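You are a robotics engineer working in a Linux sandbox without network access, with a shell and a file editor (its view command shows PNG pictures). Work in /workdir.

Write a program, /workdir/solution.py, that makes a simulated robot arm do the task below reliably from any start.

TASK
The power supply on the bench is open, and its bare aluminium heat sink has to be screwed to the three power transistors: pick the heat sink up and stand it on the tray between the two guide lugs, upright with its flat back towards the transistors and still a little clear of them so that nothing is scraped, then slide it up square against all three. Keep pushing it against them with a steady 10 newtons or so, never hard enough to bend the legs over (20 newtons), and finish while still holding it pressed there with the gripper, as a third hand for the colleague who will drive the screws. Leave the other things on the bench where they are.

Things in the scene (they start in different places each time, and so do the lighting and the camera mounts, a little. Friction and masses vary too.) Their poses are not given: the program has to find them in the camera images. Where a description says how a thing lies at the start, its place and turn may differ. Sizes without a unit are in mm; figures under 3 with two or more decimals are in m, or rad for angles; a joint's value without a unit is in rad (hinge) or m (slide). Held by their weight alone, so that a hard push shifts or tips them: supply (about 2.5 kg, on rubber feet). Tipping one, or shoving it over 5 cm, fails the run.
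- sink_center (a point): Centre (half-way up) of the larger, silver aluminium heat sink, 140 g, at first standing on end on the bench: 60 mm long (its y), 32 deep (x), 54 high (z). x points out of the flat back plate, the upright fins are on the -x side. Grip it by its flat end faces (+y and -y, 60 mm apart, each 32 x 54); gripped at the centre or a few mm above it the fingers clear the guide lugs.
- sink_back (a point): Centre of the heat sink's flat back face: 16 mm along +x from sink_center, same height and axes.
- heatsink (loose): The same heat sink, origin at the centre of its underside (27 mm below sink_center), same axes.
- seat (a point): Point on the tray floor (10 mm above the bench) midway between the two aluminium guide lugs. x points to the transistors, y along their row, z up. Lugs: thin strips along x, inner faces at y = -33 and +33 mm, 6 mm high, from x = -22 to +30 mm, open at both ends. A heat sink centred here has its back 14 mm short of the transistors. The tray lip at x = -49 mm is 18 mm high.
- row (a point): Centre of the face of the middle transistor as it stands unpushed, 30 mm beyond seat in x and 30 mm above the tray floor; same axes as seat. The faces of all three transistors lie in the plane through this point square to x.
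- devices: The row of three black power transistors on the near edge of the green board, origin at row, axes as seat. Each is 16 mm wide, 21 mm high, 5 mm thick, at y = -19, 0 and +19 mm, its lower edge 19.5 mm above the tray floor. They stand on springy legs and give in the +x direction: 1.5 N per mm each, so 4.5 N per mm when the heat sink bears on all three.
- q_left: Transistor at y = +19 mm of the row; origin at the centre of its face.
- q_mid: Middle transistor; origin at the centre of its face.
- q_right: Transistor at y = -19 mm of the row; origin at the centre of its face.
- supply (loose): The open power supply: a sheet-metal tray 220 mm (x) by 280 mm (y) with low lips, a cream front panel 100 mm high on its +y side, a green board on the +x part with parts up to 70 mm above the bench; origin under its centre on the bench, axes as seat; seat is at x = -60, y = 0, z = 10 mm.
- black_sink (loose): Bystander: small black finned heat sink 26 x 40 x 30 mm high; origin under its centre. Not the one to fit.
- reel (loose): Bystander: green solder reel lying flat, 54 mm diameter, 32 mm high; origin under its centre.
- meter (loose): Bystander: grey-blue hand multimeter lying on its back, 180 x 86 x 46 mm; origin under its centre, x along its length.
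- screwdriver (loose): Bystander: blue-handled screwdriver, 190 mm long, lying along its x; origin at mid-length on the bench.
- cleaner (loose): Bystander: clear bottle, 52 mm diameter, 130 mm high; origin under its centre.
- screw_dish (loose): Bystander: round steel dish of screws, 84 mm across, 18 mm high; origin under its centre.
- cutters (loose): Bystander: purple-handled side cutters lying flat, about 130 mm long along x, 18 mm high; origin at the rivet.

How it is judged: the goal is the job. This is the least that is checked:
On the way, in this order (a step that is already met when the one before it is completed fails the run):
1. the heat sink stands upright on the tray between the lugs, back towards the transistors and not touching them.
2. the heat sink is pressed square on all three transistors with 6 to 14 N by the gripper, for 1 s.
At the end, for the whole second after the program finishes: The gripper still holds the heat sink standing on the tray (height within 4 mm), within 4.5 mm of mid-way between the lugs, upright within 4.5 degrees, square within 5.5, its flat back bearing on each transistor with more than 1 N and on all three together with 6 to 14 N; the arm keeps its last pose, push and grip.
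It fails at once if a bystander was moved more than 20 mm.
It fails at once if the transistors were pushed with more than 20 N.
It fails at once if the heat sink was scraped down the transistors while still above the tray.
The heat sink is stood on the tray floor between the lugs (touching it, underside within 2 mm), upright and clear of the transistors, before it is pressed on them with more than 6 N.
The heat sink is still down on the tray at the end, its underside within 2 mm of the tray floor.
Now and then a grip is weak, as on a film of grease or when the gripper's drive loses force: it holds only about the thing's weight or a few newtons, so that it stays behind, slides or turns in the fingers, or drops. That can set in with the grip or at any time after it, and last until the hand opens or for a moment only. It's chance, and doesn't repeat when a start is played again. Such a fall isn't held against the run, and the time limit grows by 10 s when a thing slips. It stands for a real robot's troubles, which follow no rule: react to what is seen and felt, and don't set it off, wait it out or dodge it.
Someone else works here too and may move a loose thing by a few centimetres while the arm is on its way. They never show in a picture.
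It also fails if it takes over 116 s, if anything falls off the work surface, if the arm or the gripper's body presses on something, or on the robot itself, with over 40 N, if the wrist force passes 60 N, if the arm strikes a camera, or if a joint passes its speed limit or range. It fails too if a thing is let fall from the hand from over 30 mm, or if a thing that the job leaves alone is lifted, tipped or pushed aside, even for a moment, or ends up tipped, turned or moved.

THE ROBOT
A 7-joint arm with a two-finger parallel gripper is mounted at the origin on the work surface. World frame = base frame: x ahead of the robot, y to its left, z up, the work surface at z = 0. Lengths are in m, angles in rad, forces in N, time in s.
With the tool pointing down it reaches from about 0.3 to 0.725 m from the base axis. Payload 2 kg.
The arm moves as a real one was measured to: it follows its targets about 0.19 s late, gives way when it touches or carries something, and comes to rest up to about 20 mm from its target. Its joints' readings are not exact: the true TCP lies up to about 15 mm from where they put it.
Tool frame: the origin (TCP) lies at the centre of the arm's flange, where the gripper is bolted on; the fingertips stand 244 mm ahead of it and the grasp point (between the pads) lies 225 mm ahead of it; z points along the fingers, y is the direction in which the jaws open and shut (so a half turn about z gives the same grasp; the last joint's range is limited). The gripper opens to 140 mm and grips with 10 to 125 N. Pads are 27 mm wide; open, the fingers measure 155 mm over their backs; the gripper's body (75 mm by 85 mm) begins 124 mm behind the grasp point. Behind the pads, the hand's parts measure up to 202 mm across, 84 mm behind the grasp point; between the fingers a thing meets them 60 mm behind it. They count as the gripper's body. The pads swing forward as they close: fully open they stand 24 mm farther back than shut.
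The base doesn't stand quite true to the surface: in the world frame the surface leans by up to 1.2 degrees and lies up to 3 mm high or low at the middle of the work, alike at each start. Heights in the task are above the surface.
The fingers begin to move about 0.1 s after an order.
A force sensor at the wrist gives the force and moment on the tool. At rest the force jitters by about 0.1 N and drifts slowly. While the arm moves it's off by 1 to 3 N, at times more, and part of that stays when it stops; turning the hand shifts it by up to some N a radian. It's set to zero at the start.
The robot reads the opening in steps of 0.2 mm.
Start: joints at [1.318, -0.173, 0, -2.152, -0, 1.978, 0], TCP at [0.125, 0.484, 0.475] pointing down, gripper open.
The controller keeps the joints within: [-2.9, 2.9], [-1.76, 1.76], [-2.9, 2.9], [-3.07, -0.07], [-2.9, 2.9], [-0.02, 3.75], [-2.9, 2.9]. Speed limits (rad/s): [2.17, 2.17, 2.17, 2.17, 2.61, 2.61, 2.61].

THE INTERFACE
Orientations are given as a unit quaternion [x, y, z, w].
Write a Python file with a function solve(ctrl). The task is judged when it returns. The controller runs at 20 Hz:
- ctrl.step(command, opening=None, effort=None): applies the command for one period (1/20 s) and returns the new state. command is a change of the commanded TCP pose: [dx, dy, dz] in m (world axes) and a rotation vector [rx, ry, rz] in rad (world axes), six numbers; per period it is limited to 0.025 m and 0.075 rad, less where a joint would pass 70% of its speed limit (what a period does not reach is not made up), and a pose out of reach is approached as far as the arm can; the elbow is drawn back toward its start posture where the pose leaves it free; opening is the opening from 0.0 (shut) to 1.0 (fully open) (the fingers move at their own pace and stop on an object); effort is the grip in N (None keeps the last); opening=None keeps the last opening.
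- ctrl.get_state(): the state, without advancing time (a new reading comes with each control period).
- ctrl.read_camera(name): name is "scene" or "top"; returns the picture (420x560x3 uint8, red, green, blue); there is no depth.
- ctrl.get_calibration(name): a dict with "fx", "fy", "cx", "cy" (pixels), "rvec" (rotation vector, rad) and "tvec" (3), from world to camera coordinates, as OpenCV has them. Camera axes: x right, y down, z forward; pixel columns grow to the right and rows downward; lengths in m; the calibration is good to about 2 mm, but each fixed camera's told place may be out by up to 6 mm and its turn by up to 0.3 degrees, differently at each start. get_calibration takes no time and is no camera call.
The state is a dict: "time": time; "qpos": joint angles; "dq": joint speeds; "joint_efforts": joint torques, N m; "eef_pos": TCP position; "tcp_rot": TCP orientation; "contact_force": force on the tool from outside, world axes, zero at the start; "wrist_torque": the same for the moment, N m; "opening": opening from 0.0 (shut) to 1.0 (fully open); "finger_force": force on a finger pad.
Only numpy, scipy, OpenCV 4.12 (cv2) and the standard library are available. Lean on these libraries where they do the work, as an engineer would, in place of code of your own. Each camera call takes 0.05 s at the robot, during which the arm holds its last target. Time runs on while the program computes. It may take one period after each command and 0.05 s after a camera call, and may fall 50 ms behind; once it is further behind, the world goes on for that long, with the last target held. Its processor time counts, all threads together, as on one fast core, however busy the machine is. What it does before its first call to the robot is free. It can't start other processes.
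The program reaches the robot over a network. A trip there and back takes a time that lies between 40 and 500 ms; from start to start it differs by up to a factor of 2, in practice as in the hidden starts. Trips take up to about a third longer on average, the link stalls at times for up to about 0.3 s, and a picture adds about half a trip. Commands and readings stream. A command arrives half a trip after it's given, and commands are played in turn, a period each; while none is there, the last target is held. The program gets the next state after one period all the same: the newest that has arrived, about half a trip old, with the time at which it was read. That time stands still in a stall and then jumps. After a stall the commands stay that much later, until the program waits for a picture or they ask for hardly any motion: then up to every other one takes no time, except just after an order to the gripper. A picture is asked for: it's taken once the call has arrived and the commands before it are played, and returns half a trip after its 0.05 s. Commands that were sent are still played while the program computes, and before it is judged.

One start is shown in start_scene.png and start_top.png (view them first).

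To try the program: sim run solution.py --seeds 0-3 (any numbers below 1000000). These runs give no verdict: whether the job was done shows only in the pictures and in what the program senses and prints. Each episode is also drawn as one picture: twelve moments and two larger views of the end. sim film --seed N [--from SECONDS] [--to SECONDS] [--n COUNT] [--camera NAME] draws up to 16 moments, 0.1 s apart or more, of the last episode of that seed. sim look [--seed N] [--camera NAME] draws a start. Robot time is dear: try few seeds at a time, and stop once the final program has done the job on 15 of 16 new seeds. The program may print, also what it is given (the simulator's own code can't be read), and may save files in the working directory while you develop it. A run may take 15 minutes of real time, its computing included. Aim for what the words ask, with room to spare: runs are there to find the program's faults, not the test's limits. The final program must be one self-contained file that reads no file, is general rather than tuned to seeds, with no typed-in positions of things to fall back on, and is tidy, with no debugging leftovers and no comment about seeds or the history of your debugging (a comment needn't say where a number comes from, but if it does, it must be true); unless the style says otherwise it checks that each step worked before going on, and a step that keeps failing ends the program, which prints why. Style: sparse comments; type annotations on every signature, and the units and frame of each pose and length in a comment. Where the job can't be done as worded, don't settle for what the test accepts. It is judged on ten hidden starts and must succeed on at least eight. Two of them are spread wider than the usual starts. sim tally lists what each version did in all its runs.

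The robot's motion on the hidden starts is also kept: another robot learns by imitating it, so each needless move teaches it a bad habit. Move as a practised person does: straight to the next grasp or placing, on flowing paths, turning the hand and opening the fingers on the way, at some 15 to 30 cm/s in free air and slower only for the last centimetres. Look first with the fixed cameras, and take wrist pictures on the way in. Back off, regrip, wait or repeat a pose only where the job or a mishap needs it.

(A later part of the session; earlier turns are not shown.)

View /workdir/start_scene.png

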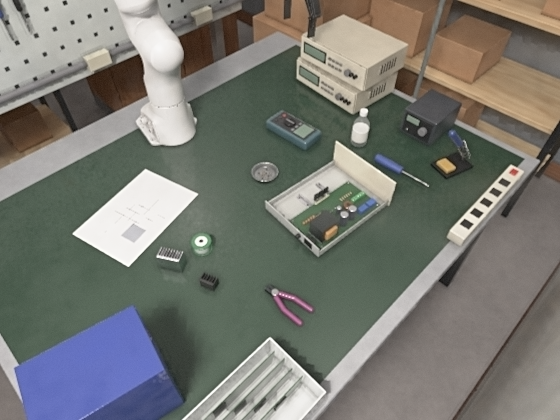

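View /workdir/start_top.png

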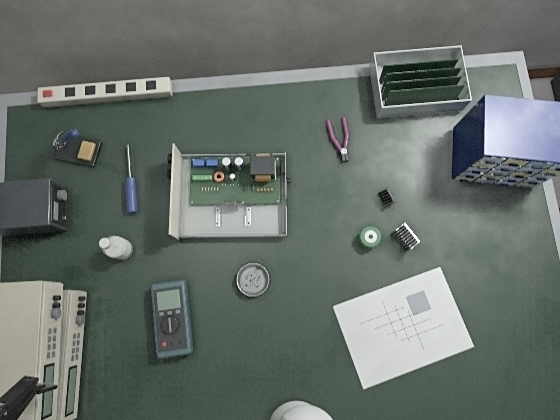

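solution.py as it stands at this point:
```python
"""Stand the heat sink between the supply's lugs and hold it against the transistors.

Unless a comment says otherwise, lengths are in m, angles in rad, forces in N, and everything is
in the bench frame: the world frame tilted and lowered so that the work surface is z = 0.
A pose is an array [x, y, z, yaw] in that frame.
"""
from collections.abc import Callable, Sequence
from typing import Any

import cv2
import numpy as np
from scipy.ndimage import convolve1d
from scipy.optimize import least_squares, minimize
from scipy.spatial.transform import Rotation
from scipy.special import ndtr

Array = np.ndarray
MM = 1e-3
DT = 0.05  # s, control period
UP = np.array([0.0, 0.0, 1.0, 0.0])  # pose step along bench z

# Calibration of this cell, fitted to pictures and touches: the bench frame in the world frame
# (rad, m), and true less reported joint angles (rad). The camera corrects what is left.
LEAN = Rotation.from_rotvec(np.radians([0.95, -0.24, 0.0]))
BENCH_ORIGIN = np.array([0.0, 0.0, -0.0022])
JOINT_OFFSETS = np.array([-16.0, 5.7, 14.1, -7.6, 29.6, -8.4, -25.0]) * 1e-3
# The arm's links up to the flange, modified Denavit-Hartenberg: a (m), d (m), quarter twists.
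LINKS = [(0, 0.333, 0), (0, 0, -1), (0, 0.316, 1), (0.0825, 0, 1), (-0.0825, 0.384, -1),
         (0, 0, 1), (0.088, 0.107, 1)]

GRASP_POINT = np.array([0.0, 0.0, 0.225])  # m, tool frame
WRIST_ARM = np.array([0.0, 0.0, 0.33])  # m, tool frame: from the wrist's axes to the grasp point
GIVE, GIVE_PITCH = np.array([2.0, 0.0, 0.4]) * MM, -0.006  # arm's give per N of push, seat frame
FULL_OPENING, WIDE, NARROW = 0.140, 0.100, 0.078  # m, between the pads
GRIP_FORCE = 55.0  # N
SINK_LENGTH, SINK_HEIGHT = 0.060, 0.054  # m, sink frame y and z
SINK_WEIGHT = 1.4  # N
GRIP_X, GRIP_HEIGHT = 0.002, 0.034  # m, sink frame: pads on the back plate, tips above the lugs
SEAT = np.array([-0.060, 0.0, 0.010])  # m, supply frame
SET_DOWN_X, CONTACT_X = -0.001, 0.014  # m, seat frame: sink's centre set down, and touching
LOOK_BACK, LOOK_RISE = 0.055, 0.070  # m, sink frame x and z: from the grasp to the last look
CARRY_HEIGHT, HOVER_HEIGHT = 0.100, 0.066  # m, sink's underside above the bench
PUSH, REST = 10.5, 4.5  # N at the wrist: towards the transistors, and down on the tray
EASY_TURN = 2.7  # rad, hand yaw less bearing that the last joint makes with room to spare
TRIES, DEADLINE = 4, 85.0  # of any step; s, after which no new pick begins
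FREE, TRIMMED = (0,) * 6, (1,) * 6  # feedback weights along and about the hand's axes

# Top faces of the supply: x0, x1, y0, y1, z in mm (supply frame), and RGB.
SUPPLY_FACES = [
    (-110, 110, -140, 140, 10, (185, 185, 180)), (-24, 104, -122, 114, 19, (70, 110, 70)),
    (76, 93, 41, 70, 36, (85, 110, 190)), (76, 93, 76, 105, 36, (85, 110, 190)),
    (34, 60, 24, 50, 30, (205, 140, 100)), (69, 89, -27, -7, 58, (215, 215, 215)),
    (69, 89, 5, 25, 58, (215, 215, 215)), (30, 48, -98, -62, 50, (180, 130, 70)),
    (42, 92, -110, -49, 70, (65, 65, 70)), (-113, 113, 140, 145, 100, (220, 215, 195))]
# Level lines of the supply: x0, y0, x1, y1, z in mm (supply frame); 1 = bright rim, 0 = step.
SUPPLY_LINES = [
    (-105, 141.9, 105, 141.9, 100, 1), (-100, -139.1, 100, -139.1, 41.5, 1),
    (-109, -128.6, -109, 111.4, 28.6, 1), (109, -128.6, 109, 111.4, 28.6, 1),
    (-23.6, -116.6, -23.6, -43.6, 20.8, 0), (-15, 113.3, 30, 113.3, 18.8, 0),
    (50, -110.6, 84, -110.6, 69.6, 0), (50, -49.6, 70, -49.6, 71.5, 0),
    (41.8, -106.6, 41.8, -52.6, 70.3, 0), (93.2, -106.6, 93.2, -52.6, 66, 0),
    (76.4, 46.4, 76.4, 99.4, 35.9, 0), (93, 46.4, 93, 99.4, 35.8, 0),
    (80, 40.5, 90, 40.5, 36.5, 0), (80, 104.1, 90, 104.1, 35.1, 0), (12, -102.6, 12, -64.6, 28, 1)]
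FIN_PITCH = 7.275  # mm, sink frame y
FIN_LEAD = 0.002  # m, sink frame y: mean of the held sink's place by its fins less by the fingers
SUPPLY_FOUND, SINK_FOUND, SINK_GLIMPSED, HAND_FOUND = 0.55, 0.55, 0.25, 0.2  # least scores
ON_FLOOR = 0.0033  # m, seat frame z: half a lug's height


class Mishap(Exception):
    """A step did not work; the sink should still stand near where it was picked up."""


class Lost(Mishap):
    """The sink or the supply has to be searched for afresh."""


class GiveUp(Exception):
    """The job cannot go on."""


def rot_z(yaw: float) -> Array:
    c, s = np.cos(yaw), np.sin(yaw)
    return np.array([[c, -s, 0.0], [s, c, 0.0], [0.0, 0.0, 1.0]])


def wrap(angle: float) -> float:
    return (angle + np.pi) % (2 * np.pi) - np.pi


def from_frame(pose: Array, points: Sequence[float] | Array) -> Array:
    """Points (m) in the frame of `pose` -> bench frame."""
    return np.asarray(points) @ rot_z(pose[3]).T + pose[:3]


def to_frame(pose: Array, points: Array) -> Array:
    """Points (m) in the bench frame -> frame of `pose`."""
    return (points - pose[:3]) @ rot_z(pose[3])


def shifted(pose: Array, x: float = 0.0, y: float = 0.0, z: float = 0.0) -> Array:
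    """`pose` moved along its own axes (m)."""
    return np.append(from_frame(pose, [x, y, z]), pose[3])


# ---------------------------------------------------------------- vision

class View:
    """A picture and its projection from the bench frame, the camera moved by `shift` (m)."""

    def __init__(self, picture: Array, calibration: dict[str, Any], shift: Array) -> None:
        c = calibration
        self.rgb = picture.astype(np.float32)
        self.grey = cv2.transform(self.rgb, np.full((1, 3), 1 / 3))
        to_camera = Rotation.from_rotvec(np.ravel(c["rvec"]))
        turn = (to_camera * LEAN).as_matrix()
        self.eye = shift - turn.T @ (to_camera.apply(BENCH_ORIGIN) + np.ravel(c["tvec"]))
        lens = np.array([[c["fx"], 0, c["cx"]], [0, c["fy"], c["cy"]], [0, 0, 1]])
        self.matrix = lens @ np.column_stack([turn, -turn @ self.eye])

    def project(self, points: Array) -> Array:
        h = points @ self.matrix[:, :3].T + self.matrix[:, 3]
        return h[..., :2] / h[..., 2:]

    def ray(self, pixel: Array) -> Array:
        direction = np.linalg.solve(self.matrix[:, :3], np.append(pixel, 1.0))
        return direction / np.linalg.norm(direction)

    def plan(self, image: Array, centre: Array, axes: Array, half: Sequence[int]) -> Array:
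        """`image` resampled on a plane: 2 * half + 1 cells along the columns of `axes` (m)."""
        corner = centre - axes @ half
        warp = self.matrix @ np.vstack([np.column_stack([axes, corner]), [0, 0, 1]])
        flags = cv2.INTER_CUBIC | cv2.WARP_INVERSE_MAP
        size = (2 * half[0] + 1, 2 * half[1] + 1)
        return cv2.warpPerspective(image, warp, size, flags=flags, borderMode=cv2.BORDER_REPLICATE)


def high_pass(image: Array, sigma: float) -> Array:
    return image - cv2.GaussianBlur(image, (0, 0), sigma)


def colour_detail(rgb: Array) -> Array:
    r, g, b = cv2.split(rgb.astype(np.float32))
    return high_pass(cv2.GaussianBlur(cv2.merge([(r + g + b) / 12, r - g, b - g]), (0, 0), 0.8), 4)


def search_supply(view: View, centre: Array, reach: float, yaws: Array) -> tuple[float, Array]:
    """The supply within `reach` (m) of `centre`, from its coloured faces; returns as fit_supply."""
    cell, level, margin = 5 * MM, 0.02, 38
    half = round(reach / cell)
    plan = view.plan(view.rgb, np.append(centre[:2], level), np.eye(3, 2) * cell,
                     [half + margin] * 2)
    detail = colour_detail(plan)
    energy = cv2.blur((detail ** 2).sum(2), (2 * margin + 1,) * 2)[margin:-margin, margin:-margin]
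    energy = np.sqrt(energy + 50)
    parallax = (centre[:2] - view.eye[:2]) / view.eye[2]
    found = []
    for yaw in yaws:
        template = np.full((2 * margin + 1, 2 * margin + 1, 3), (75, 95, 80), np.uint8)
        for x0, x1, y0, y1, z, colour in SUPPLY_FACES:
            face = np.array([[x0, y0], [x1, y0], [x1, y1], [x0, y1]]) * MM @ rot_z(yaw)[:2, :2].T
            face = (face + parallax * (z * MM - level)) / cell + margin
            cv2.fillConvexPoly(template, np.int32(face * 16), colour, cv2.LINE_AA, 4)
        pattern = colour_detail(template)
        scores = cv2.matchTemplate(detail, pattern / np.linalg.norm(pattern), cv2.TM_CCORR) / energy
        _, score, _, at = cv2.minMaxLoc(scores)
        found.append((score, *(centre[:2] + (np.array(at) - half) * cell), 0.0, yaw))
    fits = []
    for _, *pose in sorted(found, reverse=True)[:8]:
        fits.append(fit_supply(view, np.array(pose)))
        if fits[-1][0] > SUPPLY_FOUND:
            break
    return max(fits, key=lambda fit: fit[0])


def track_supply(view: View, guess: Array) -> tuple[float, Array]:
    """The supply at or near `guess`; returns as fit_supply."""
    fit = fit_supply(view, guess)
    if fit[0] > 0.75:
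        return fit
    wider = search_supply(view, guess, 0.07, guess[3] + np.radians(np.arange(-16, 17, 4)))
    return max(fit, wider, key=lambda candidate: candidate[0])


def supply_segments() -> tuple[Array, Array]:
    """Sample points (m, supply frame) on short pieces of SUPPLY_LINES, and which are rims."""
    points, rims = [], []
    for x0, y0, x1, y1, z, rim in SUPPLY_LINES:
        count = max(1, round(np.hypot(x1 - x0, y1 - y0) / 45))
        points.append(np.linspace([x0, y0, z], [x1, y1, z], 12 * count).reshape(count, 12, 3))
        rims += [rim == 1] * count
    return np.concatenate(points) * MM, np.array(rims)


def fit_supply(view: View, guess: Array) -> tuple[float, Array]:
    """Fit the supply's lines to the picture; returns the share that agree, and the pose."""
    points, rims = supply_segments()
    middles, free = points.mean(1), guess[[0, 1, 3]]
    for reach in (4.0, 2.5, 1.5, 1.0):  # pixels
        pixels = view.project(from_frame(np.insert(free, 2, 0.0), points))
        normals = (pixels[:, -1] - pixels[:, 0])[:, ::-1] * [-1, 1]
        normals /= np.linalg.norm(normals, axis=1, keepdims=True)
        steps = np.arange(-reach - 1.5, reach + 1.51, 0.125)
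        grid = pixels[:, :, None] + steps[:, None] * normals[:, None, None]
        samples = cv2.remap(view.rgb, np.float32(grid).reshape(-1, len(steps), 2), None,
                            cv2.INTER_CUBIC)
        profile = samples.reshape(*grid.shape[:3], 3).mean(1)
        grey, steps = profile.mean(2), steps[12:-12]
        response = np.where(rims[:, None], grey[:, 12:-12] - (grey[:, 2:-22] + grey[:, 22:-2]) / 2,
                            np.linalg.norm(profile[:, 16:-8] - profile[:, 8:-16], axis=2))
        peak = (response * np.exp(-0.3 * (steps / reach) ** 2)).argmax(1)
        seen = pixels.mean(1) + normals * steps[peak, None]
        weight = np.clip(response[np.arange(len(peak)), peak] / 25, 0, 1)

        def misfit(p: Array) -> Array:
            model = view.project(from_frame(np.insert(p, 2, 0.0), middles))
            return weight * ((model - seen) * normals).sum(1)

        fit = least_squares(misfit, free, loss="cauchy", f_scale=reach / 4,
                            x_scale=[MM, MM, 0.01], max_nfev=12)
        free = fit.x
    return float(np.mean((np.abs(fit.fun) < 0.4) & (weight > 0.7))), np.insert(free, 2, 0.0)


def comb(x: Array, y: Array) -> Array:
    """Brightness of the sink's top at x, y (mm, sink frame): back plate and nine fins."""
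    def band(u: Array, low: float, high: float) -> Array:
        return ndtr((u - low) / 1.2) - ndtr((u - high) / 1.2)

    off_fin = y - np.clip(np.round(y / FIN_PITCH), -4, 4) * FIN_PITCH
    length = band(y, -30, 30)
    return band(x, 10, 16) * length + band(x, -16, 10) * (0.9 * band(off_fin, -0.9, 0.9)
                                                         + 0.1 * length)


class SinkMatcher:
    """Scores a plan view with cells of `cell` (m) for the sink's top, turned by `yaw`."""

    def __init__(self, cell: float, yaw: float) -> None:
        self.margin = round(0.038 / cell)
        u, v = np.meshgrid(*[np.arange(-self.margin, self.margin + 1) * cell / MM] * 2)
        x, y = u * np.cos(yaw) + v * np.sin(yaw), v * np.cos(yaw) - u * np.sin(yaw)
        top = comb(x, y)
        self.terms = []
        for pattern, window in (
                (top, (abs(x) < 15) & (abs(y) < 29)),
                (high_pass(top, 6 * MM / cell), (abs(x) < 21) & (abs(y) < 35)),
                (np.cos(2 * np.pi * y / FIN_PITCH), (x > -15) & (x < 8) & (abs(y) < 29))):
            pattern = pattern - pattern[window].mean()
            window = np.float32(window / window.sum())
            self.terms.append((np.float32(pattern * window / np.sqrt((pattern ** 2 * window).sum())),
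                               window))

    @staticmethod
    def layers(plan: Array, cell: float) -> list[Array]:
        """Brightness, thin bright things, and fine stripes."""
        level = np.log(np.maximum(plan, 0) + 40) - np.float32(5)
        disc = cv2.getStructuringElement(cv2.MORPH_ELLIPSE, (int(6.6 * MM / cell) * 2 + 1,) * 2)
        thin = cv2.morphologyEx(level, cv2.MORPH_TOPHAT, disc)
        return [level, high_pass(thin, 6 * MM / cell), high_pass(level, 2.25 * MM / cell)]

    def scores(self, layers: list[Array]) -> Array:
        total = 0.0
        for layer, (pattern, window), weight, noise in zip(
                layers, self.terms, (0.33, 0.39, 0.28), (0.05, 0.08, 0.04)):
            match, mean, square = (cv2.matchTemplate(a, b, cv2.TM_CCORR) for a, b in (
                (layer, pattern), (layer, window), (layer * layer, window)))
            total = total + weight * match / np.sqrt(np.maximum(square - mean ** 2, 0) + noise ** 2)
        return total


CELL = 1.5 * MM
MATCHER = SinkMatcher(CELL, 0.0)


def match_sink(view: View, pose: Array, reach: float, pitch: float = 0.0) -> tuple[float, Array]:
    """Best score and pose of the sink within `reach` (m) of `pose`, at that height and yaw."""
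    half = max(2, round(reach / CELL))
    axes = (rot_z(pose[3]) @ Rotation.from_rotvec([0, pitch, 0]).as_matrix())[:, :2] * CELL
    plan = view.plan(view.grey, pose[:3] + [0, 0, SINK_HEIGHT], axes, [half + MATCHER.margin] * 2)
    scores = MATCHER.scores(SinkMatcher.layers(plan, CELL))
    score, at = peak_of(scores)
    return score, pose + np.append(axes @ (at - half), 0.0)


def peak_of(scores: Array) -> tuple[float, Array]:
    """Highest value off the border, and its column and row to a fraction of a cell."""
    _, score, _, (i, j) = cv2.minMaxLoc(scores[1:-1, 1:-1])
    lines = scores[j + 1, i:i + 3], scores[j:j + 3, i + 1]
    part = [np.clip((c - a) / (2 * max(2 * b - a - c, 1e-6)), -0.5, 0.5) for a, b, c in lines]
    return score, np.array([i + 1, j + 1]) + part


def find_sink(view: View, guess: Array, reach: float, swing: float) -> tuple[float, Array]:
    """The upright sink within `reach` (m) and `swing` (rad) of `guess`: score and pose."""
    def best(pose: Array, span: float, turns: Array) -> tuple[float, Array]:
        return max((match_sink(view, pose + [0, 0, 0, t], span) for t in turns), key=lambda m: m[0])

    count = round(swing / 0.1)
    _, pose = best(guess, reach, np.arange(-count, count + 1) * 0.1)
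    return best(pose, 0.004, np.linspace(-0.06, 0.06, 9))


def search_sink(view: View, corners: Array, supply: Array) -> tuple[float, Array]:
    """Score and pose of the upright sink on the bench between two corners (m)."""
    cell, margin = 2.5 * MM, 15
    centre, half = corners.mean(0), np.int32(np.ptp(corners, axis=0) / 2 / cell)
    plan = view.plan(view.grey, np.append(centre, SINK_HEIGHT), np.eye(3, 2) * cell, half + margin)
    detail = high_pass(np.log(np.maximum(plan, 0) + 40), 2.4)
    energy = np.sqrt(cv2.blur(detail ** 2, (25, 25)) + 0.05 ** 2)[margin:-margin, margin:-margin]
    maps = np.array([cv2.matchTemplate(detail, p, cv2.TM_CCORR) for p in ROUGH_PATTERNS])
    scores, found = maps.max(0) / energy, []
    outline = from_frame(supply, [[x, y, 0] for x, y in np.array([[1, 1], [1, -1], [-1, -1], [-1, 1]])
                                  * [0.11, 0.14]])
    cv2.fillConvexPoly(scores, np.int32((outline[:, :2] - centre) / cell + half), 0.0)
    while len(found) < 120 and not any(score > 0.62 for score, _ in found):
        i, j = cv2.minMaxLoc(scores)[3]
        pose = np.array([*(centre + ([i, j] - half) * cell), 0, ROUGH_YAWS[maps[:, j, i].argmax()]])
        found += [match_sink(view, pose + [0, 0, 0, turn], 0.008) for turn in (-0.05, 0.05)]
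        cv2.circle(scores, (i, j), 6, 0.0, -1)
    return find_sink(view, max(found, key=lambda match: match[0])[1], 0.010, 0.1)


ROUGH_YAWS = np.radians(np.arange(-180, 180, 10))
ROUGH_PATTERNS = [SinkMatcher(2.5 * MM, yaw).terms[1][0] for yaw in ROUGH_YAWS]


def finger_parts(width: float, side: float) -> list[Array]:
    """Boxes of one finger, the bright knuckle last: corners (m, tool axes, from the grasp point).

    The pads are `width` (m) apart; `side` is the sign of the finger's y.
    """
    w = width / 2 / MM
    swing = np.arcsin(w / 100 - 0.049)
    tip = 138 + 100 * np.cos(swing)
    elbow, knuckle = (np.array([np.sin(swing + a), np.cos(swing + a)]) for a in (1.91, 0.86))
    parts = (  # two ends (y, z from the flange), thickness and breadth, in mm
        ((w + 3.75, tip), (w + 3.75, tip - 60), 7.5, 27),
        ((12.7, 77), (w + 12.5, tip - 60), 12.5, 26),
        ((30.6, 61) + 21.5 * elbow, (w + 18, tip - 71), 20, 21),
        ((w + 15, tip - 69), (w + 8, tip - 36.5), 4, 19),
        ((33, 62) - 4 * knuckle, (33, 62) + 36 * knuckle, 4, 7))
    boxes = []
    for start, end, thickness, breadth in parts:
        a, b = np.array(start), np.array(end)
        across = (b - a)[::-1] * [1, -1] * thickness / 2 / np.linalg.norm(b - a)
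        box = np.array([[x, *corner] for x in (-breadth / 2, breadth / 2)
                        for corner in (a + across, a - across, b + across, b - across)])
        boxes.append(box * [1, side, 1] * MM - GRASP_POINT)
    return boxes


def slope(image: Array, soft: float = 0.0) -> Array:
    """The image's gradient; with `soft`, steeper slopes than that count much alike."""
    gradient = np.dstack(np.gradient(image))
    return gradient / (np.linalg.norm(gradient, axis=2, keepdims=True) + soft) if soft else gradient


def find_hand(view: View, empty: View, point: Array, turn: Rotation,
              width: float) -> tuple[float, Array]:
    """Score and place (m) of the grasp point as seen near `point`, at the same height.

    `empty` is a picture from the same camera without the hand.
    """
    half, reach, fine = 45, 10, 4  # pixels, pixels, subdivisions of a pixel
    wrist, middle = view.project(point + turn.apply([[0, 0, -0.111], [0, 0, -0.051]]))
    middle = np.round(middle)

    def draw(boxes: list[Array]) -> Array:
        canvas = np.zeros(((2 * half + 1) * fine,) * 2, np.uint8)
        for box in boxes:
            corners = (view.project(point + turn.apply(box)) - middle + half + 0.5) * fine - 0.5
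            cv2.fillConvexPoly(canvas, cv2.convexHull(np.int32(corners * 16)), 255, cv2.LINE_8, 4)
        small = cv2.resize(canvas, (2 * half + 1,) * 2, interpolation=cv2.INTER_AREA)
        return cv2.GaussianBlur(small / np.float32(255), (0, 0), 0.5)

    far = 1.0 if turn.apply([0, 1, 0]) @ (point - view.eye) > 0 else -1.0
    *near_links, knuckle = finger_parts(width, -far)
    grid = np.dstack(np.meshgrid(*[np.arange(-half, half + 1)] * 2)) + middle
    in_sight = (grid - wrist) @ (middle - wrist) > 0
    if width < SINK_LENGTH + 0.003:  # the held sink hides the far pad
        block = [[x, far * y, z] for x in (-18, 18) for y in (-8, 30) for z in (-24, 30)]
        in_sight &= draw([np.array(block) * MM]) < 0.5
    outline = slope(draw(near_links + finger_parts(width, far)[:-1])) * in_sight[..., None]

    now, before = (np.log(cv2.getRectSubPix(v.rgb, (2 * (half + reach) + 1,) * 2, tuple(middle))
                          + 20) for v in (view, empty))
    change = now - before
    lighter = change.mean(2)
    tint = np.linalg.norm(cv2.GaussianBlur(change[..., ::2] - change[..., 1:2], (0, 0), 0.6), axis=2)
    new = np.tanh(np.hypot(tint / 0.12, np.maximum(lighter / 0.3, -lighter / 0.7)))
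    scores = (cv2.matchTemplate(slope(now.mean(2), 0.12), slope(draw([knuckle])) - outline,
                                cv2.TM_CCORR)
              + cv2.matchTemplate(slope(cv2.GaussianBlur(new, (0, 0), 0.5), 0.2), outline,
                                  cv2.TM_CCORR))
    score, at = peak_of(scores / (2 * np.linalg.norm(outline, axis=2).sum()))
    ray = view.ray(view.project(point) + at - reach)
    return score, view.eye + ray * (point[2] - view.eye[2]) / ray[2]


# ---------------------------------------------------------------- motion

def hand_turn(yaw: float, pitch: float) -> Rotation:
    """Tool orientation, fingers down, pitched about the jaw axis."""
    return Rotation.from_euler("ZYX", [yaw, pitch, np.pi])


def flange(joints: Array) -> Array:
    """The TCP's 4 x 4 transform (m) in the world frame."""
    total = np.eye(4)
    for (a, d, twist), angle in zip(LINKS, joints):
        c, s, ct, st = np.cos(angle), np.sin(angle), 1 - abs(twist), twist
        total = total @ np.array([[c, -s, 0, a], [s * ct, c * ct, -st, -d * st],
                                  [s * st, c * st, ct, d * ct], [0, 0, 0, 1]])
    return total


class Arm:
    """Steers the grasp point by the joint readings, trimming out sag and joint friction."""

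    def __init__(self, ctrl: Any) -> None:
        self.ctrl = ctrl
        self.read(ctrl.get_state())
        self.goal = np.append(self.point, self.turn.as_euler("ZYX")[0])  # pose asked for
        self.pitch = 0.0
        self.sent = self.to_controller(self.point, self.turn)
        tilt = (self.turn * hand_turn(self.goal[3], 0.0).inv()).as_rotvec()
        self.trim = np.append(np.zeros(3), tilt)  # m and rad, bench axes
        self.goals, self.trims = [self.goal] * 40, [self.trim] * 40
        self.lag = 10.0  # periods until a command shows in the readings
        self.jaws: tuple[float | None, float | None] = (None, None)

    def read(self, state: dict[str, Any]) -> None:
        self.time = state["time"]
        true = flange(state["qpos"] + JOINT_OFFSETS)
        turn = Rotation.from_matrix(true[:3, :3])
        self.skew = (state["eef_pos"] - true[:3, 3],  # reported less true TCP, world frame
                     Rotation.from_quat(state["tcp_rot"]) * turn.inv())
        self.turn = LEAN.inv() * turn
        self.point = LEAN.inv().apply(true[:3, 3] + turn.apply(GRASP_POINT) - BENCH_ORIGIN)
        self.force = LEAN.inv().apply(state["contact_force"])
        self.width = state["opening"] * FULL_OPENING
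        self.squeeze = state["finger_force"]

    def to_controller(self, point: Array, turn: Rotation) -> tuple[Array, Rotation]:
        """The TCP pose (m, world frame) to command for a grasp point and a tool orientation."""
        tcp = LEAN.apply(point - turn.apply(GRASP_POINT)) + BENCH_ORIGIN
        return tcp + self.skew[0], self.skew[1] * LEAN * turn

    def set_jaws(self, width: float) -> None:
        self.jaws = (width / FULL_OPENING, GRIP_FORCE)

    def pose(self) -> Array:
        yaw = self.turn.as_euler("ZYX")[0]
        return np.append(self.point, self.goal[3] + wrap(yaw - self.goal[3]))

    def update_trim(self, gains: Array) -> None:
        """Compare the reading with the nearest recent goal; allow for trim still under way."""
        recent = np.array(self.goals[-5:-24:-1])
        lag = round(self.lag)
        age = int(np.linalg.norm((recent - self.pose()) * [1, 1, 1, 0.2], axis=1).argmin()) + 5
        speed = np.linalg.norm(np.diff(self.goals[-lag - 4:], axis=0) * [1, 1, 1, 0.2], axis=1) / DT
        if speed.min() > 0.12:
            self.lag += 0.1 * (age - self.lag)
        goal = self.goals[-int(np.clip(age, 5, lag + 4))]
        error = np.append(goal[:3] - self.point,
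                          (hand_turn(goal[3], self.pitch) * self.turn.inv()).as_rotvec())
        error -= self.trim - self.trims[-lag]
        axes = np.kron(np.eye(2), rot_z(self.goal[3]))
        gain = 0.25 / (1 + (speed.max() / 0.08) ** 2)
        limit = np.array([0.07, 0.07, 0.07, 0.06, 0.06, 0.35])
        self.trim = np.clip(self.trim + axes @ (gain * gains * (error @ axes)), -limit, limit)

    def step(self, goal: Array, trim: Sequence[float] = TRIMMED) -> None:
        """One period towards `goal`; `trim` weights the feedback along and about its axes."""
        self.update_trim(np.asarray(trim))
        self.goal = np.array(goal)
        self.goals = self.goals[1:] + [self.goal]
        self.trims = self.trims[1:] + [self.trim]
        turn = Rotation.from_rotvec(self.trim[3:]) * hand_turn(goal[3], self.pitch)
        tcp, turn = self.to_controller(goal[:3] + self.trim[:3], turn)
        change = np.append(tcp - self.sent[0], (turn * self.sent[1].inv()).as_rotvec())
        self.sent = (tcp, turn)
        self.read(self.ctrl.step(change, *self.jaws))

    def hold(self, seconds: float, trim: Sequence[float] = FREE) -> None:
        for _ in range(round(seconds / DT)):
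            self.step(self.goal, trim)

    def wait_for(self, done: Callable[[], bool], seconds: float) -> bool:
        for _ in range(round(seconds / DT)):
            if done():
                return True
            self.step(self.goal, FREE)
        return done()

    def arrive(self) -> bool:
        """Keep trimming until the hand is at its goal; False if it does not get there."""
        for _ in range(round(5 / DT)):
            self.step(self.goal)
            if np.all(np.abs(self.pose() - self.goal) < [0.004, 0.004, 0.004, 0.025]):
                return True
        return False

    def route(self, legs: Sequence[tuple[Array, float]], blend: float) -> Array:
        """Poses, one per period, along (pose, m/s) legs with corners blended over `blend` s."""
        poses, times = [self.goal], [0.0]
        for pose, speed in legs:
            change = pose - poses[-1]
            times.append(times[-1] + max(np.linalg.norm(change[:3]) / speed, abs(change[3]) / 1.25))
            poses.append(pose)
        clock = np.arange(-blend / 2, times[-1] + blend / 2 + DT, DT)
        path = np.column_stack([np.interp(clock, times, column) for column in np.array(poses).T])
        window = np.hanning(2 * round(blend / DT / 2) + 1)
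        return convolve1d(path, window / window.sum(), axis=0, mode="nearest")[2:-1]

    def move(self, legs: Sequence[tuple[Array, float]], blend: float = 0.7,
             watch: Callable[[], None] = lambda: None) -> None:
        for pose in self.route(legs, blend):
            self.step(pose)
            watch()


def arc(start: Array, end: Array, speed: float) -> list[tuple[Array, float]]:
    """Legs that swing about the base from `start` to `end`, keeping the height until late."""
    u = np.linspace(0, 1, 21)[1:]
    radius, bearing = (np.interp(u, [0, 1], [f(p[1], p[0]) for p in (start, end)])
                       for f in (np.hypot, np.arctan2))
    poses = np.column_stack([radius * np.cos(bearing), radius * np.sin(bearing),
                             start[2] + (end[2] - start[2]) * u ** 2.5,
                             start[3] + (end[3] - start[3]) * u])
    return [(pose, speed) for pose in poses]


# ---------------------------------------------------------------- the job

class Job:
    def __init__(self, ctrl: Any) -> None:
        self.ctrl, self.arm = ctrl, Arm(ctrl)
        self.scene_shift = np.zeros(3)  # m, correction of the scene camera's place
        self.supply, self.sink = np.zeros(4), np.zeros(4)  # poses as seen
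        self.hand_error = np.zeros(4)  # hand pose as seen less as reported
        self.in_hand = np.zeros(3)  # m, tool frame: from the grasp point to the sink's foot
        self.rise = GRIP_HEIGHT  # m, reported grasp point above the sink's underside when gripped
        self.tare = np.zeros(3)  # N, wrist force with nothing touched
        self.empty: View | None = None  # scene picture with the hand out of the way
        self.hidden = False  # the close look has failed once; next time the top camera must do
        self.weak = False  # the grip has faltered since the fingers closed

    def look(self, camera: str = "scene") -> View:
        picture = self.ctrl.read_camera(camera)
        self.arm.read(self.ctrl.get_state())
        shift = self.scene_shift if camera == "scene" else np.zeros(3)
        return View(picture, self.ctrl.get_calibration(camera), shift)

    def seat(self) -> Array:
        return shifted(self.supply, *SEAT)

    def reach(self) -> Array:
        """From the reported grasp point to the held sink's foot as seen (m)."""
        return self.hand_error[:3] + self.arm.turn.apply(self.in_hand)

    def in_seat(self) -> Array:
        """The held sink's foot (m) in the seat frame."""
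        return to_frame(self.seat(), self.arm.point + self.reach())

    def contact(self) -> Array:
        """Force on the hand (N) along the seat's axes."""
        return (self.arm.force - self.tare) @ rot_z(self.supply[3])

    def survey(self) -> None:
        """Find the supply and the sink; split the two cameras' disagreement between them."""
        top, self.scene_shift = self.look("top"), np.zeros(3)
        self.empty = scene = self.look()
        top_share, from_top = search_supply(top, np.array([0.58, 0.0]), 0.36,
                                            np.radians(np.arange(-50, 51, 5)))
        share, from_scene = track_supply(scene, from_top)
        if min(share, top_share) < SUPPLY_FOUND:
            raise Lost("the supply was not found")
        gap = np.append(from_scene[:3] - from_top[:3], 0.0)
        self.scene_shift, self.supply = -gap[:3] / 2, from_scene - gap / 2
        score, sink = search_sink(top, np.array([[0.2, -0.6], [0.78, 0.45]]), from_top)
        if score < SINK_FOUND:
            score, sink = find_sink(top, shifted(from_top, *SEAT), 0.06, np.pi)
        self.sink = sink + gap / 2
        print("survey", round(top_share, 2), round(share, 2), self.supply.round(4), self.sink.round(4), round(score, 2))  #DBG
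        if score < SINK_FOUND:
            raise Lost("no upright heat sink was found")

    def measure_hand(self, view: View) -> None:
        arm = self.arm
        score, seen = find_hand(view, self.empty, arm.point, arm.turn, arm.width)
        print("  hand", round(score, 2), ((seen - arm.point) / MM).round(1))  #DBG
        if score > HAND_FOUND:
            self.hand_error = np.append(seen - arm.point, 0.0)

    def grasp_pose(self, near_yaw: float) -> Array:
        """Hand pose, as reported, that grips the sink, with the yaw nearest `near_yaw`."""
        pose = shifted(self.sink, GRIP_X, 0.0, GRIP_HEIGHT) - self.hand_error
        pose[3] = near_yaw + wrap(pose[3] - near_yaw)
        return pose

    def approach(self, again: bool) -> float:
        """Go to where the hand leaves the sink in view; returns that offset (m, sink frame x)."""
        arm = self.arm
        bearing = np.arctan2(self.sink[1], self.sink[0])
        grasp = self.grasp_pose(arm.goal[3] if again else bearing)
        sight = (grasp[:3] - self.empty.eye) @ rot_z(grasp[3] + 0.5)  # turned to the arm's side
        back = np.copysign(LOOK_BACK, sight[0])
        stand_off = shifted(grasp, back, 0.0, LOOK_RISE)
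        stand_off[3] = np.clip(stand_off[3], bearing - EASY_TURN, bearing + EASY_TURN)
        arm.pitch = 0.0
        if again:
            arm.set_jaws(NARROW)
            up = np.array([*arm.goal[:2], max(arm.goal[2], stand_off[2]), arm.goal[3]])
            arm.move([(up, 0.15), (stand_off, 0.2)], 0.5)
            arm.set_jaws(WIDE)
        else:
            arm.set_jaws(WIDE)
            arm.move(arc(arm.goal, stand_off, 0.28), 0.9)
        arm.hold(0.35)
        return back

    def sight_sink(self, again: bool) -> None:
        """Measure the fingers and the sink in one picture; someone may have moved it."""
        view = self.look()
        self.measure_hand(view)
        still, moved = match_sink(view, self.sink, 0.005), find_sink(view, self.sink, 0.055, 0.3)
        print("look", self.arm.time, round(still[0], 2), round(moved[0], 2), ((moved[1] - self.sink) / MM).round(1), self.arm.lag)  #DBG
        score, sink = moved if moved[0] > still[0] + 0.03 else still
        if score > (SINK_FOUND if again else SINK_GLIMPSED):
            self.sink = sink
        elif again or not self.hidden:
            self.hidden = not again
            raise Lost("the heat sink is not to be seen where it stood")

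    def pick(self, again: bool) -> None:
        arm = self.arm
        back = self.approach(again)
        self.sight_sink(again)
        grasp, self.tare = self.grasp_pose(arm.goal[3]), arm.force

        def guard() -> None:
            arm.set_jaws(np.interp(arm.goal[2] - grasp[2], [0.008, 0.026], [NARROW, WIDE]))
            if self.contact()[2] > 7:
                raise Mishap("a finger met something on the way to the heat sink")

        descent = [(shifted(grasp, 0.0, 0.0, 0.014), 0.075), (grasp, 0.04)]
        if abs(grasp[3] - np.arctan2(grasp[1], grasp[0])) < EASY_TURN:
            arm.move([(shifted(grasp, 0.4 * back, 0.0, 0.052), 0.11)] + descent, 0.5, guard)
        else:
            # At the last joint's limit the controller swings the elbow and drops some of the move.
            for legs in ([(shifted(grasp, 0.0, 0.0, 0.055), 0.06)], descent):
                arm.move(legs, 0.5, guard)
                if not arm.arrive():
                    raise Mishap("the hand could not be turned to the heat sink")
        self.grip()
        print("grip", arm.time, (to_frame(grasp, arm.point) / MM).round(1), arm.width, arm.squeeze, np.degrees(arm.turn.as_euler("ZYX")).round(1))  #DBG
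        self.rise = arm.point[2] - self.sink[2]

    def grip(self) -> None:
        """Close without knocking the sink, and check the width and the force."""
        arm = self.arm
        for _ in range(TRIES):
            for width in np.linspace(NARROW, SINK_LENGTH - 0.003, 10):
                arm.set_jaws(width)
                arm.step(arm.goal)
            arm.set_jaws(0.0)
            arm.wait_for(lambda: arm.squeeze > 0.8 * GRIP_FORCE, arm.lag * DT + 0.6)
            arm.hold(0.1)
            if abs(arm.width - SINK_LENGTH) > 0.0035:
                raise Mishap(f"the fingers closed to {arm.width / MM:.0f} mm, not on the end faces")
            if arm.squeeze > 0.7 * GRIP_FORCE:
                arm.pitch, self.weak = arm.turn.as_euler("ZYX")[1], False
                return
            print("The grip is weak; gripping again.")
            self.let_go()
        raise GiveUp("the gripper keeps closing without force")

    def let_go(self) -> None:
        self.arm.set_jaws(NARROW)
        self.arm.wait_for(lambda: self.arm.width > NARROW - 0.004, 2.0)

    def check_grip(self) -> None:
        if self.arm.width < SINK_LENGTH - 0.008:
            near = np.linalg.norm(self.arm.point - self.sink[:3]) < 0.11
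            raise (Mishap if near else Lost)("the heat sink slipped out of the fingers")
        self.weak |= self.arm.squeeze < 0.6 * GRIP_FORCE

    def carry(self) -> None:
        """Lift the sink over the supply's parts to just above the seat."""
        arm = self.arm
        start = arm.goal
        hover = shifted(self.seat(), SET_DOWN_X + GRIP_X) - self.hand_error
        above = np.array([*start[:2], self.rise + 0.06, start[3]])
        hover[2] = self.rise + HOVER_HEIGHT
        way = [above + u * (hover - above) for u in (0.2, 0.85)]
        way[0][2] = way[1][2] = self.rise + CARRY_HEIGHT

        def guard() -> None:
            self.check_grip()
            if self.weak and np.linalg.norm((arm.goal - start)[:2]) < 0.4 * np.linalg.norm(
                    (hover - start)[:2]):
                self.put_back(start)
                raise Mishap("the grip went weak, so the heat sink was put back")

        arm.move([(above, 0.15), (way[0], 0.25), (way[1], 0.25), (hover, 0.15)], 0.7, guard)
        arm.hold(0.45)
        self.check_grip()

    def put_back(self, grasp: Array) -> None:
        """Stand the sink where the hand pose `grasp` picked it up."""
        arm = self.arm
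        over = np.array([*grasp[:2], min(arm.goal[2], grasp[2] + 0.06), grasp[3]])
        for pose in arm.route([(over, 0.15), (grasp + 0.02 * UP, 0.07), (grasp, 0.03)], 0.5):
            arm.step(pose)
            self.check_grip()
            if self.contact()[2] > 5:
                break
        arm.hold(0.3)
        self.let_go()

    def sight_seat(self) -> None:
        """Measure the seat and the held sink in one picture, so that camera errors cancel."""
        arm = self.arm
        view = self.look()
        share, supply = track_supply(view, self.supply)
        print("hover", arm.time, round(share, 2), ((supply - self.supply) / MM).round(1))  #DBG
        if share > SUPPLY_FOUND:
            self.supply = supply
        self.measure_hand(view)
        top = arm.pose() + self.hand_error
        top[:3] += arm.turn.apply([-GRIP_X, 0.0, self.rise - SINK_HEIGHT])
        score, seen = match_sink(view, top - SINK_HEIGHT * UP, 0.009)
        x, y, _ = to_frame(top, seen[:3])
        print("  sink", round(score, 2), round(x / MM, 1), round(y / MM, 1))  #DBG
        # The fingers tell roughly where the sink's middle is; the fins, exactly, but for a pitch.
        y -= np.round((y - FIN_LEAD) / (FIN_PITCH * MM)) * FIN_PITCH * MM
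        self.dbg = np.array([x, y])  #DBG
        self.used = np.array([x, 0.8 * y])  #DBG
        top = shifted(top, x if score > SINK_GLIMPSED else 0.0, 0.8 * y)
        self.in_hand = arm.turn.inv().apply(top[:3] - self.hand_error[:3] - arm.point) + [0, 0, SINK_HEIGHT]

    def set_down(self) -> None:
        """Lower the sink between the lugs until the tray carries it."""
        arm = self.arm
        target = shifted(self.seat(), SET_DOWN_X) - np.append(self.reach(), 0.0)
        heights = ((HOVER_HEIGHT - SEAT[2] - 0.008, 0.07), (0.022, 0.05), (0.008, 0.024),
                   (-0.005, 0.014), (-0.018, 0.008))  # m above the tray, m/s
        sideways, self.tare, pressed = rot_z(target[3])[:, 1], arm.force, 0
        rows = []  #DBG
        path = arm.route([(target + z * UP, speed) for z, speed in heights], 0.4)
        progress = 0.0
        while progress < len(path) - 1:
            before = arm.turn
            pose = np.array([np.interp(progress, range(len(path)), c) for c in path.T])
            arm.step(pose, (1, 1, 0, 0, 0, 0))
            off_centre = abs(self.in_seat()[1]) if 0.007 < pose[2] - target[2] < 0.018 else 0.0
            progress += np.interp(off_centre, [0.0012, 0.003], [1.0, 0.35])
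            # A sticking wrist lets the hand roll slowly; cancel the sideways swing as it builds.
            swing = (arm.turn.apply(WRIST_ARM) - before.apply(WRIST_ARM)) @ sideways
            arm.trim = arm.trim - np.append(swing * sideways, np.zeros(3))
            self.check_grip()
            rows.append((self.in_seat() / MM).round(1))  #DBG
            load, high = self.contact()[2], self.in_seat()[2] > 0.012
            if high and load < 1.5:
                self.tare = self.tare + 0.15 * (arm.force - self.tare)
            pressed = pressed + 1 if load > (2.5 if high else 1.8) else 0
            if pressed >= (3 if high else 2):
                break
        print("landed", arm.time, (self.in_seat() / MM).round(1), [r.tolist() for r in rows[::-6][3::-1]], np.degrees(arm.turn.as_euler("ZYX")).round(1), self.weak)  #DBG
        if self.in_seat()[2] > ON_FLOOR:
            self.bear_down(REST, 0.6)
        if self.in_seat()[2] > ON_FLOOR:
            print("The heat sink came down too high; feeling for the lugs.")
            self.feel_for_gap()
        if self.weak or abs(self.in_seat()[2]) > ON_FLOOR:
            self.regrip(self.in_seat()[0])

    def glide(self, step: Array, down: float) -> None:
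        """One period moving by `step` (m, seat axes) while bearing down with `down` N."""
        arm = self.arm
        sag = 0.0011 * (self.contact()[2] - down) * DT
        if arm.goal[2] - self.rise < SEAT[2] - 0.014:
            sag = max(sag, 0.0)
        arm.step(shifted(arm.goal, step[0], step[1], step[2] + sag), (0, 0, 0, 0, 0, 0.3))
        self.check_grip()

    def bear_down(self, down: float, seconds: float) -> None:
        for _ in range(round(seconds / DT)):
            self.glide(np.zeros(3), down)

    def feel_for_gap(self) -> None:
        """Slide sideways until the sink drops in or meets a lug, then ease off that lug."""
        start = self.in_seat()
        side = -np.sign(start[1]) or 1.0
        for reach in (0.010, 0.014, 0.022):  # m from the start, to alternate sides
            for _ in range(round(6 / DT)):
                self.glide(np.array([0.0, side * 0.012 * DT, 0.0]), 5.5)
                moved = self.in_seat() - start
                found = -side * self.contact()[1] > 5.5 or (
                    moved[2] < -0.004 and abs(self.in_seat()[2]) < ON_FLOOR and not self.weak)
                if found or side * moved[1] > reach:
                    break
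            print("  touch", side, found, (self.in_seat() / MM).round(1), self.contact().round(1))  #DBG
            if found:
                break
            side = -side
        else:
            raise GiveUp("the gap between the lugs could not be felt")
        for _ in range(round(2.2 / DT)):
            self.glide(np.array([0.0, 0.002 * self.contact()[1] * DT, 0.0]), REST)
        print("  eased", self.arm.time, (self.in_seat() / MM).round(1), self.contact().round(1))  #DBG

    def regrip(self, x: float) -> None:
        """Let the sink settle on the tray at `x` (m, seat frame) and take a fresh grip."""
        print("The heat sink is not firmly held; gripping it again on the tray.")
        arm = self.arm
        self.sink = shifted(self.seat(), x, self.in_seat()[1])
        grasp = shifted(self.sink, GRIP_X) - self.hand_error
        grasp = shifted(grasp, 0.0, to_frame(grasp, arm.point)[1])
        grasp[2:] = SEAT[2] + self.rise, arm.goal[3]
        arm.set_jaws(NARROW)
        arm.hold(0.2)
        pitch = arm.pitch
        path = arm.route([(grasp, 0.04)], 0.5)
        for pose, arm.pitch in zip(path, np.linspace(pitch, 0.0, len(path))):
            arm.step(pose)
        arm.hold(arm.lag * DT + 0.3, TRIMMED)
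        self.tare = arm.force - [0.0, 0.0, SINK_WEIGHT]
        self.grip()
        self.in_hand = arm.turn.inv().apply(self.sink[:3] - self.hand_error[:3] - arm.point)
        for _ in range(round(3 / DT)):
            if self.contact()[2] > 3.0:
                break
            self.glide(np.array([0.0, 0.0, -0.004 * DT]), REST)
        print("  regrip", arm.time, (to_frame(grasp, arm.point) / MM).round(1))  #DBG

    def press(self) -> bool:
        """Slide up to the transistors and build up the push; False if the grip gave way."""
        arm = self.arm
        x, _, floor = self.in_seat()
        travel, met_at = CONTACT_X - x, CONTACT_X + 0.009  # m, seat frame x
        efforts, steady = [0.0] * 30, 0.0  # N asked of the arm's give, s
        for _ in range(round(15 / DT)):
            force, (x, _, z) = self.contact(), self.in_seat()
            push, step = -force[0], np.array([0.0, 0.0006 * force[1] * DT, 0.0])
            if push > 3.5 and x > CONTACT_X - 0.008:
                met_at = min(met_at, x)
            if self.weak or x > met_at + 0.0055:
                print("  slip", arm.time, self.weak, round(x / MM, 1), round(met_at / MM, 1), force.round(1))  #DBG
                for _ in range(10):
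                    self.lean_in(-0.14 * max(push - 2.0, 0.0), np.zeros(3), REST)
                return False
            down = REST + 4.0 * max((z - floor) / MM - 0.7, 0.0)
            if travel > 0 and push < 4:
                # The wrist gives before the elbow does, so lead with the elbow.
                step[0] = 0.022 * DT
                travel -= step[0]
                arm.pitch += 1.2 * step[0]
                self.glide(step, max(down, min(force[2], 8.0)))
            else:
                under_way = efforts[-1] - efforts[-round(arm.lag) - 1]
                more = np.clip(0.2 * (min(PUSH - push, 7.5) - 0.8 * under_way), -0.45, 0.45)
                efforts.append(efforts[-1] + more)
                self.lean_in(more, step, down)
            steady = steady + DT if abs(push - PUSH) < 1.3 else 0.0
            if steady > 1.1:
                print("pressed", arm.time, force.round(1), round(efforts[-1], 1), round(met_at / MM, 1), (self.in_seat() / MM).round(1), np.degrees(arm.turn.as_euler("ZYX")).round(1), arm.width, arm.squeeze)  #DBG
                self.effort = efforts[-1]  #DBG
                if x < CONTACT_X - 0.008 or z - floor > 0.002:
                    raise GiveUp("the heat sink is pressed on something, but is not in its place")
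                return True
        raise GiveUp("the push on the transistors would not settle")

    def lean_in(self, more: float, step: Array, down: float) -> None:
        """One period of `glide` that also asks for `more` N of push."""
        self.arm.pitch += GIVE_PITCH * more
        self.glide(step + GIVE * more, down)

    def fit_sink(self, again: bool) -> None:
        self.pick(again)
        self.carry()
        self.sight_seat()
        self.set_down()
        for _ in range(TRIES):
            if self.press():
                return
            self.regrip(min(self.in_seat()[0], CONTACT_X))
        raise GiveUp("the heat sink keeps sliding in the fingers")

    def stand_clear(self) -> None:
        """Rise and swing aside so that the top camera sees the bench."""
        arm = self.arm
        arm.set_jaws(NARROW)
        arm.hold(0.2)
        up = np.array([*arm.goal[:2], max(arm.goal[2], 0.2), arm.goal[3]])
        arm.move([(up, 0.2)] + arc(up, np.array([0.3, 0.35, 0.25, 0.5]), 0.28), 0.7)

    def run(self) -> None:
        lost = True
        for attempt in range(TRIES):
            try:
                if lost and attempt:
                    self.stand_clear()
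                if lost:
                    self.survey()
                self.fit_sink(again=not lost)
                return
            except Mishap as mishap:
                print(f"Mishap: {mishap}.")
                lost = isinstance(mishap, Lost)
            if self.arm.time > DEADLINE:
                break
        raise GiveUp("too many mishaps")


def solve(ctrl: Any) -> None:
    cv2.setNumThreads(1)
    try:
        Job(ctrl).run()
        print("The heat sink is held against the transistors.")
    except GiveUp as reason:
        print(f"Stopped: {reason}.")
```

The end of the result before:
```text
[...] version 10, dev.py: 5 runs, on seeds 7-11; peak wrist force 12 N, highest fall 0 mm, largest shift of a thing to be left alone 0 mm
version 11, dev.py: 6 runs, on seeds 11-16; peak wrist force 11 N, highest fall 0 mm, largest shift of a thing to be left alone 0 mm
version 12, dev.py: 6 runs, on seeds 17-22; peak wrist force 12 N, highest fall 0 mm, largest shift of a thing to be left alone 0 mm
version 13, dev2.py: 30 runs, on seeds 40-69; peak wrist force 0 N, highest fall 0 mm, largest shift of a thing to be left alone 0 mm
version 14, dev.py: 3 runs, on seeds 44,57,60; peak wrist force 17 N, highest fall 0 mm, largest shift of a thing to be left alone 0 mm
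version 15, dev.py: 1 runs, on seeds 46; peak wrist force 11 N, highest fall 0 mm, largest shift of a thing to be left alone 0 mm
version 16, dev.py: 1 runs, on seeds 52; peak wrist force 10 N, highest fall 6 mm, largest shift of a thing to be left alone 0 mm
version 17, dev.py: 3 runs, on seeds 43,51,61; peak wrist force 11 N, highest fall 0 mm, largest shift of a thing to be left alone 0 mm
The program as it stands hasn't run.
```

```bash
cd /workdir && sed -i '/#DBG$/d' solution.py && python - <<'EOF'
import re
s=open('solution.py').read()
def rep(a,b):
    global s
    assert s.count(a)==1,(a,s.count(a))
    s=s.replace(a,b)
rep('''FREE, TRIMMED = (0,) * 6, (1,) * 6  # feedback weights along and about the hand's axes
''','''ON_FLOOR = 0.0033  # m, seat frame z: about half a lug's height
CLEAR_POSE = np.array([0.3, 0.35, 0.25, 0.5])  # hand pose that leaves the work in view
FREE, TRIMMED = (0,) * 6, (1,) * 6  # feedback weights along and about the hand's axes
''')
rep('''ON_FLOOR = 0.0033  # m, seat frame z: half a lug's height
''','''SUPPLY_AREA = np.array([0.58, 0.0]), 0.36  # m, bench frame: centre and half-width of the search
SINK_AREA = np.array([[0.2, -0.6], [0.78, 0.45]])  # m, bench frame: corners of the search
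''')
rep('''        top_share, from_top = search_supply(top, np.array([0.58, 0.0]), 0.36,
                                            np.radians(np.arange(-50, 51, 5)))
''','''        top_share, from_top = search_supply(top, *SUPPLY_AREA, np.radians(np.arange(-50, 51, 5)))
''')
rep('search_sink(top, np.array([[0.2, -0.6], [0.78, 0.45]]), from_top)','search_sink(top, SINK_AREA, from_top)')
rep('arc(up, np.array([0.3, 0.35, 0.25, 0.5]), 0.28)','arc(up, CLEAR_POSE, 0.28)')
rep('''            self.terms.append((np.float32(pattern * window / np.sqrt((pattern ** 2 * window).sum())),
                               window))
''','''            norm = np.sqrt((pattern ** 2 * window).sum())
            self.terms.append((np.float32(pattern * window / norm), window))
''')
rep('''    outline = from_frame(supply, [[x, y, 0] for x, y in np.array([[1, 1], [1, -1], [-1, -1], [-1, 1]])
                                  * [0.11, 0.14]])
''','''    x0, x1, y0, y1, *_ = SUPPLY_FACES[0]
    outline = from_frame(supply, MM * np.array([[x0, y0, 0], [x1, y0, 0], [x1, y1, 0], [x0, y1, 0]]))
'''.replace("    outline = from_frame(supply, MM * np.array([[x0, y0, 0], [x1, y0, 0], [x1, y1, 0], [x0, y1, 0]]))\n",
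"    tray = np.array([[x0, y0, 0], [x1, y0, 0], [x1, y1, 0], [x0, y1, 0]]) * MM  # m, supply frame\n    outline = from_frame(supply, tray)\n"))
rep('''    tint = np.linalg.norm(cv2.GaussianBlur(change[..., ::2] - change[..., 1:2], (0, 0), 0.6), axis=2)
''','''    hue = cv2.GaussianBlur(change[..., ::2] - change[..., 1:2], (0, 0), 0.6)
    tint = np.linalg.norm(hue, axis=2)
''')
rep('''        self.in_hand = arm.turn.inv().apply(top[:3] - self.hand_error[:3] - arm.point) + [0, 0, SINK_HEIGHT]
''','''        to_top = top[:3] - self.hand_error[:3] - arm.point
        self.in_hand = arm.turn.inv().apply(to_top) + [0, 0, SINK_HEIGHT]
''')
rep('''CELL = 1.5 * MM
''','''CELL = 1.5 * MM  # m, cell of the plan views in which the sink is matched
''')
rep('''        self.pitch = 0.0
        self.sent = self.to_controller(self.point, self.turn)
''','''        self.pitch = 0.0  # rad, about the jaw axis
        self.sent = self.to_controller(self.point, self.turn)
''')
rep('''    def read(self, state: dict[str, Any]) -> None:
''','''    def read(self, state: dict[str, Any]) -> None:
        """Take in the grasp point (m), tool turn and force (N), bench frame, and jaws (m, N)."""
''')
rep('''        """One period moving by `step` (m, seat axes) while bearing down with `down` N."""''',
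    '''        """One period moving by `step` (m, hand pose's axes) while bearing down with `down` N."""''')
rep('''                    raise GiveUp("the heat sink is pressed on something, but is not in its place")
                return True
''','''                    raise GiveUp("the heat sink is pressed on something, but is not in its place")
                return True
''')
rep('''    try:
        Job(ctrl).run()
        print("The heat sink is held against the transistors.")
''','''    job = Job(ctrl)
    try:
        job.run()
        x, y, z = job.in_seat() / MM
        print(f"Holding the heat sink against the transistors with {-job.contact()[0]:.1f} N, "
              f"at x {x:.1f}, y {y:.1f}, z {z:.1f} mm in the seat frame.")
''')
open('solution.py','w').write(s)
EOF
awk 'length>100{print FILENAME": "FNR": "length}' solution.py; python -m pyflakes solution.py 2>&1 | head; grep -n "DBG\|seed\|open(" solution.py; python -c "
import ast
t=ast.parse(open('solution.py').read())
for n in ast.walk(t):
    if isinstance(n,ast.FunctionDef):
        if n.returns is None or any(a.annotation is None and a.arg!='self' for a in n.args.args): print('unannot',n.name)
import re
s=open('solution.py').read()
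for name in set(re.findall(r'\b[A-Z_]{3,}\b',s))|set(re.findall(r'def (\w+)',s)):
    if len(re.findall(r'\b'+name+r'\b',s))<2: print('once',name)
"; sim run solution.py --seeds 100-103
```

```text
solution.py:13:1: 'scipy.optimize.minimize' imported but unused
once LINE_AA
once MORPH_TOPHAT
once RGB
once WARP_INVERSE_MAP
once MORPH_ELLIPSE
once INTER_AREA
once BORDER_REPLICATE
seed 100: ran (25.51 s, 0.18 s of it while the program computed)
  peaks (forces smoothed over 0.04 s; joint_speed as a share of its limit): {'wrist_N': 11.05, 'joint_speed': 0.3}
  printed:
    Holding the heat sink against the transistors with 10.3 N, at x 15.9, y 2.2, z 0.3 mm in the seat frame.
seed 101: ran (24.13 s, 0.19 s of it while the program computed)
  peaks (forces smoothed over 0.04 s; joint_speed as a share of its limit): {'wrist_N': 10.79, 'joint_speed': 0.21}
  printed:
    Holding the heat sink against the transistors with 10.0 N, at x 18.4, y -0.3, z -0.0 mm in the seat frame.
seed 102: ran (23.27 s, 0.21 s of it while the program computed)
  peaks (forces smoothed over 0.04 s; joint_speed as a share of its limit): {'wrist_N': 10.68, 'joint_speed': 0.29}; upsets: ['heatsink was moved 26 mm at 5.3 s']
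  printed:
    Holding the heat sink against the transistors with 10.2 N, at x 17.2, y 0.3, z 0.7 mm in the seat frame.
seed 103: ran (22.5 s, 0.49 s of it while the program computed)
  peaks (forces smoothed over 0.04 s; joint_speed as a share of its limit): {'wrist_N': 12.46, 'joint_speed': 0.29}; upsets: ['heatsink was moved 18 mm at 5.2 s']
  printed:
    Holding the heat sink against the transistors with 10.3 N, at x 17.5, y 0.0, z -0.5 mm in the seat frame.
seed 100 drawn, picture: /workdir/pics/film_102_100.png
seed 101 drawn, picture: /workdir/pics/film_102_101.png
seed 102 drawn, picture: /workdir/pics/film_102_102.png
seed 103 drawn, picture: /workdir/pics/film_102_103.png
4 run
```

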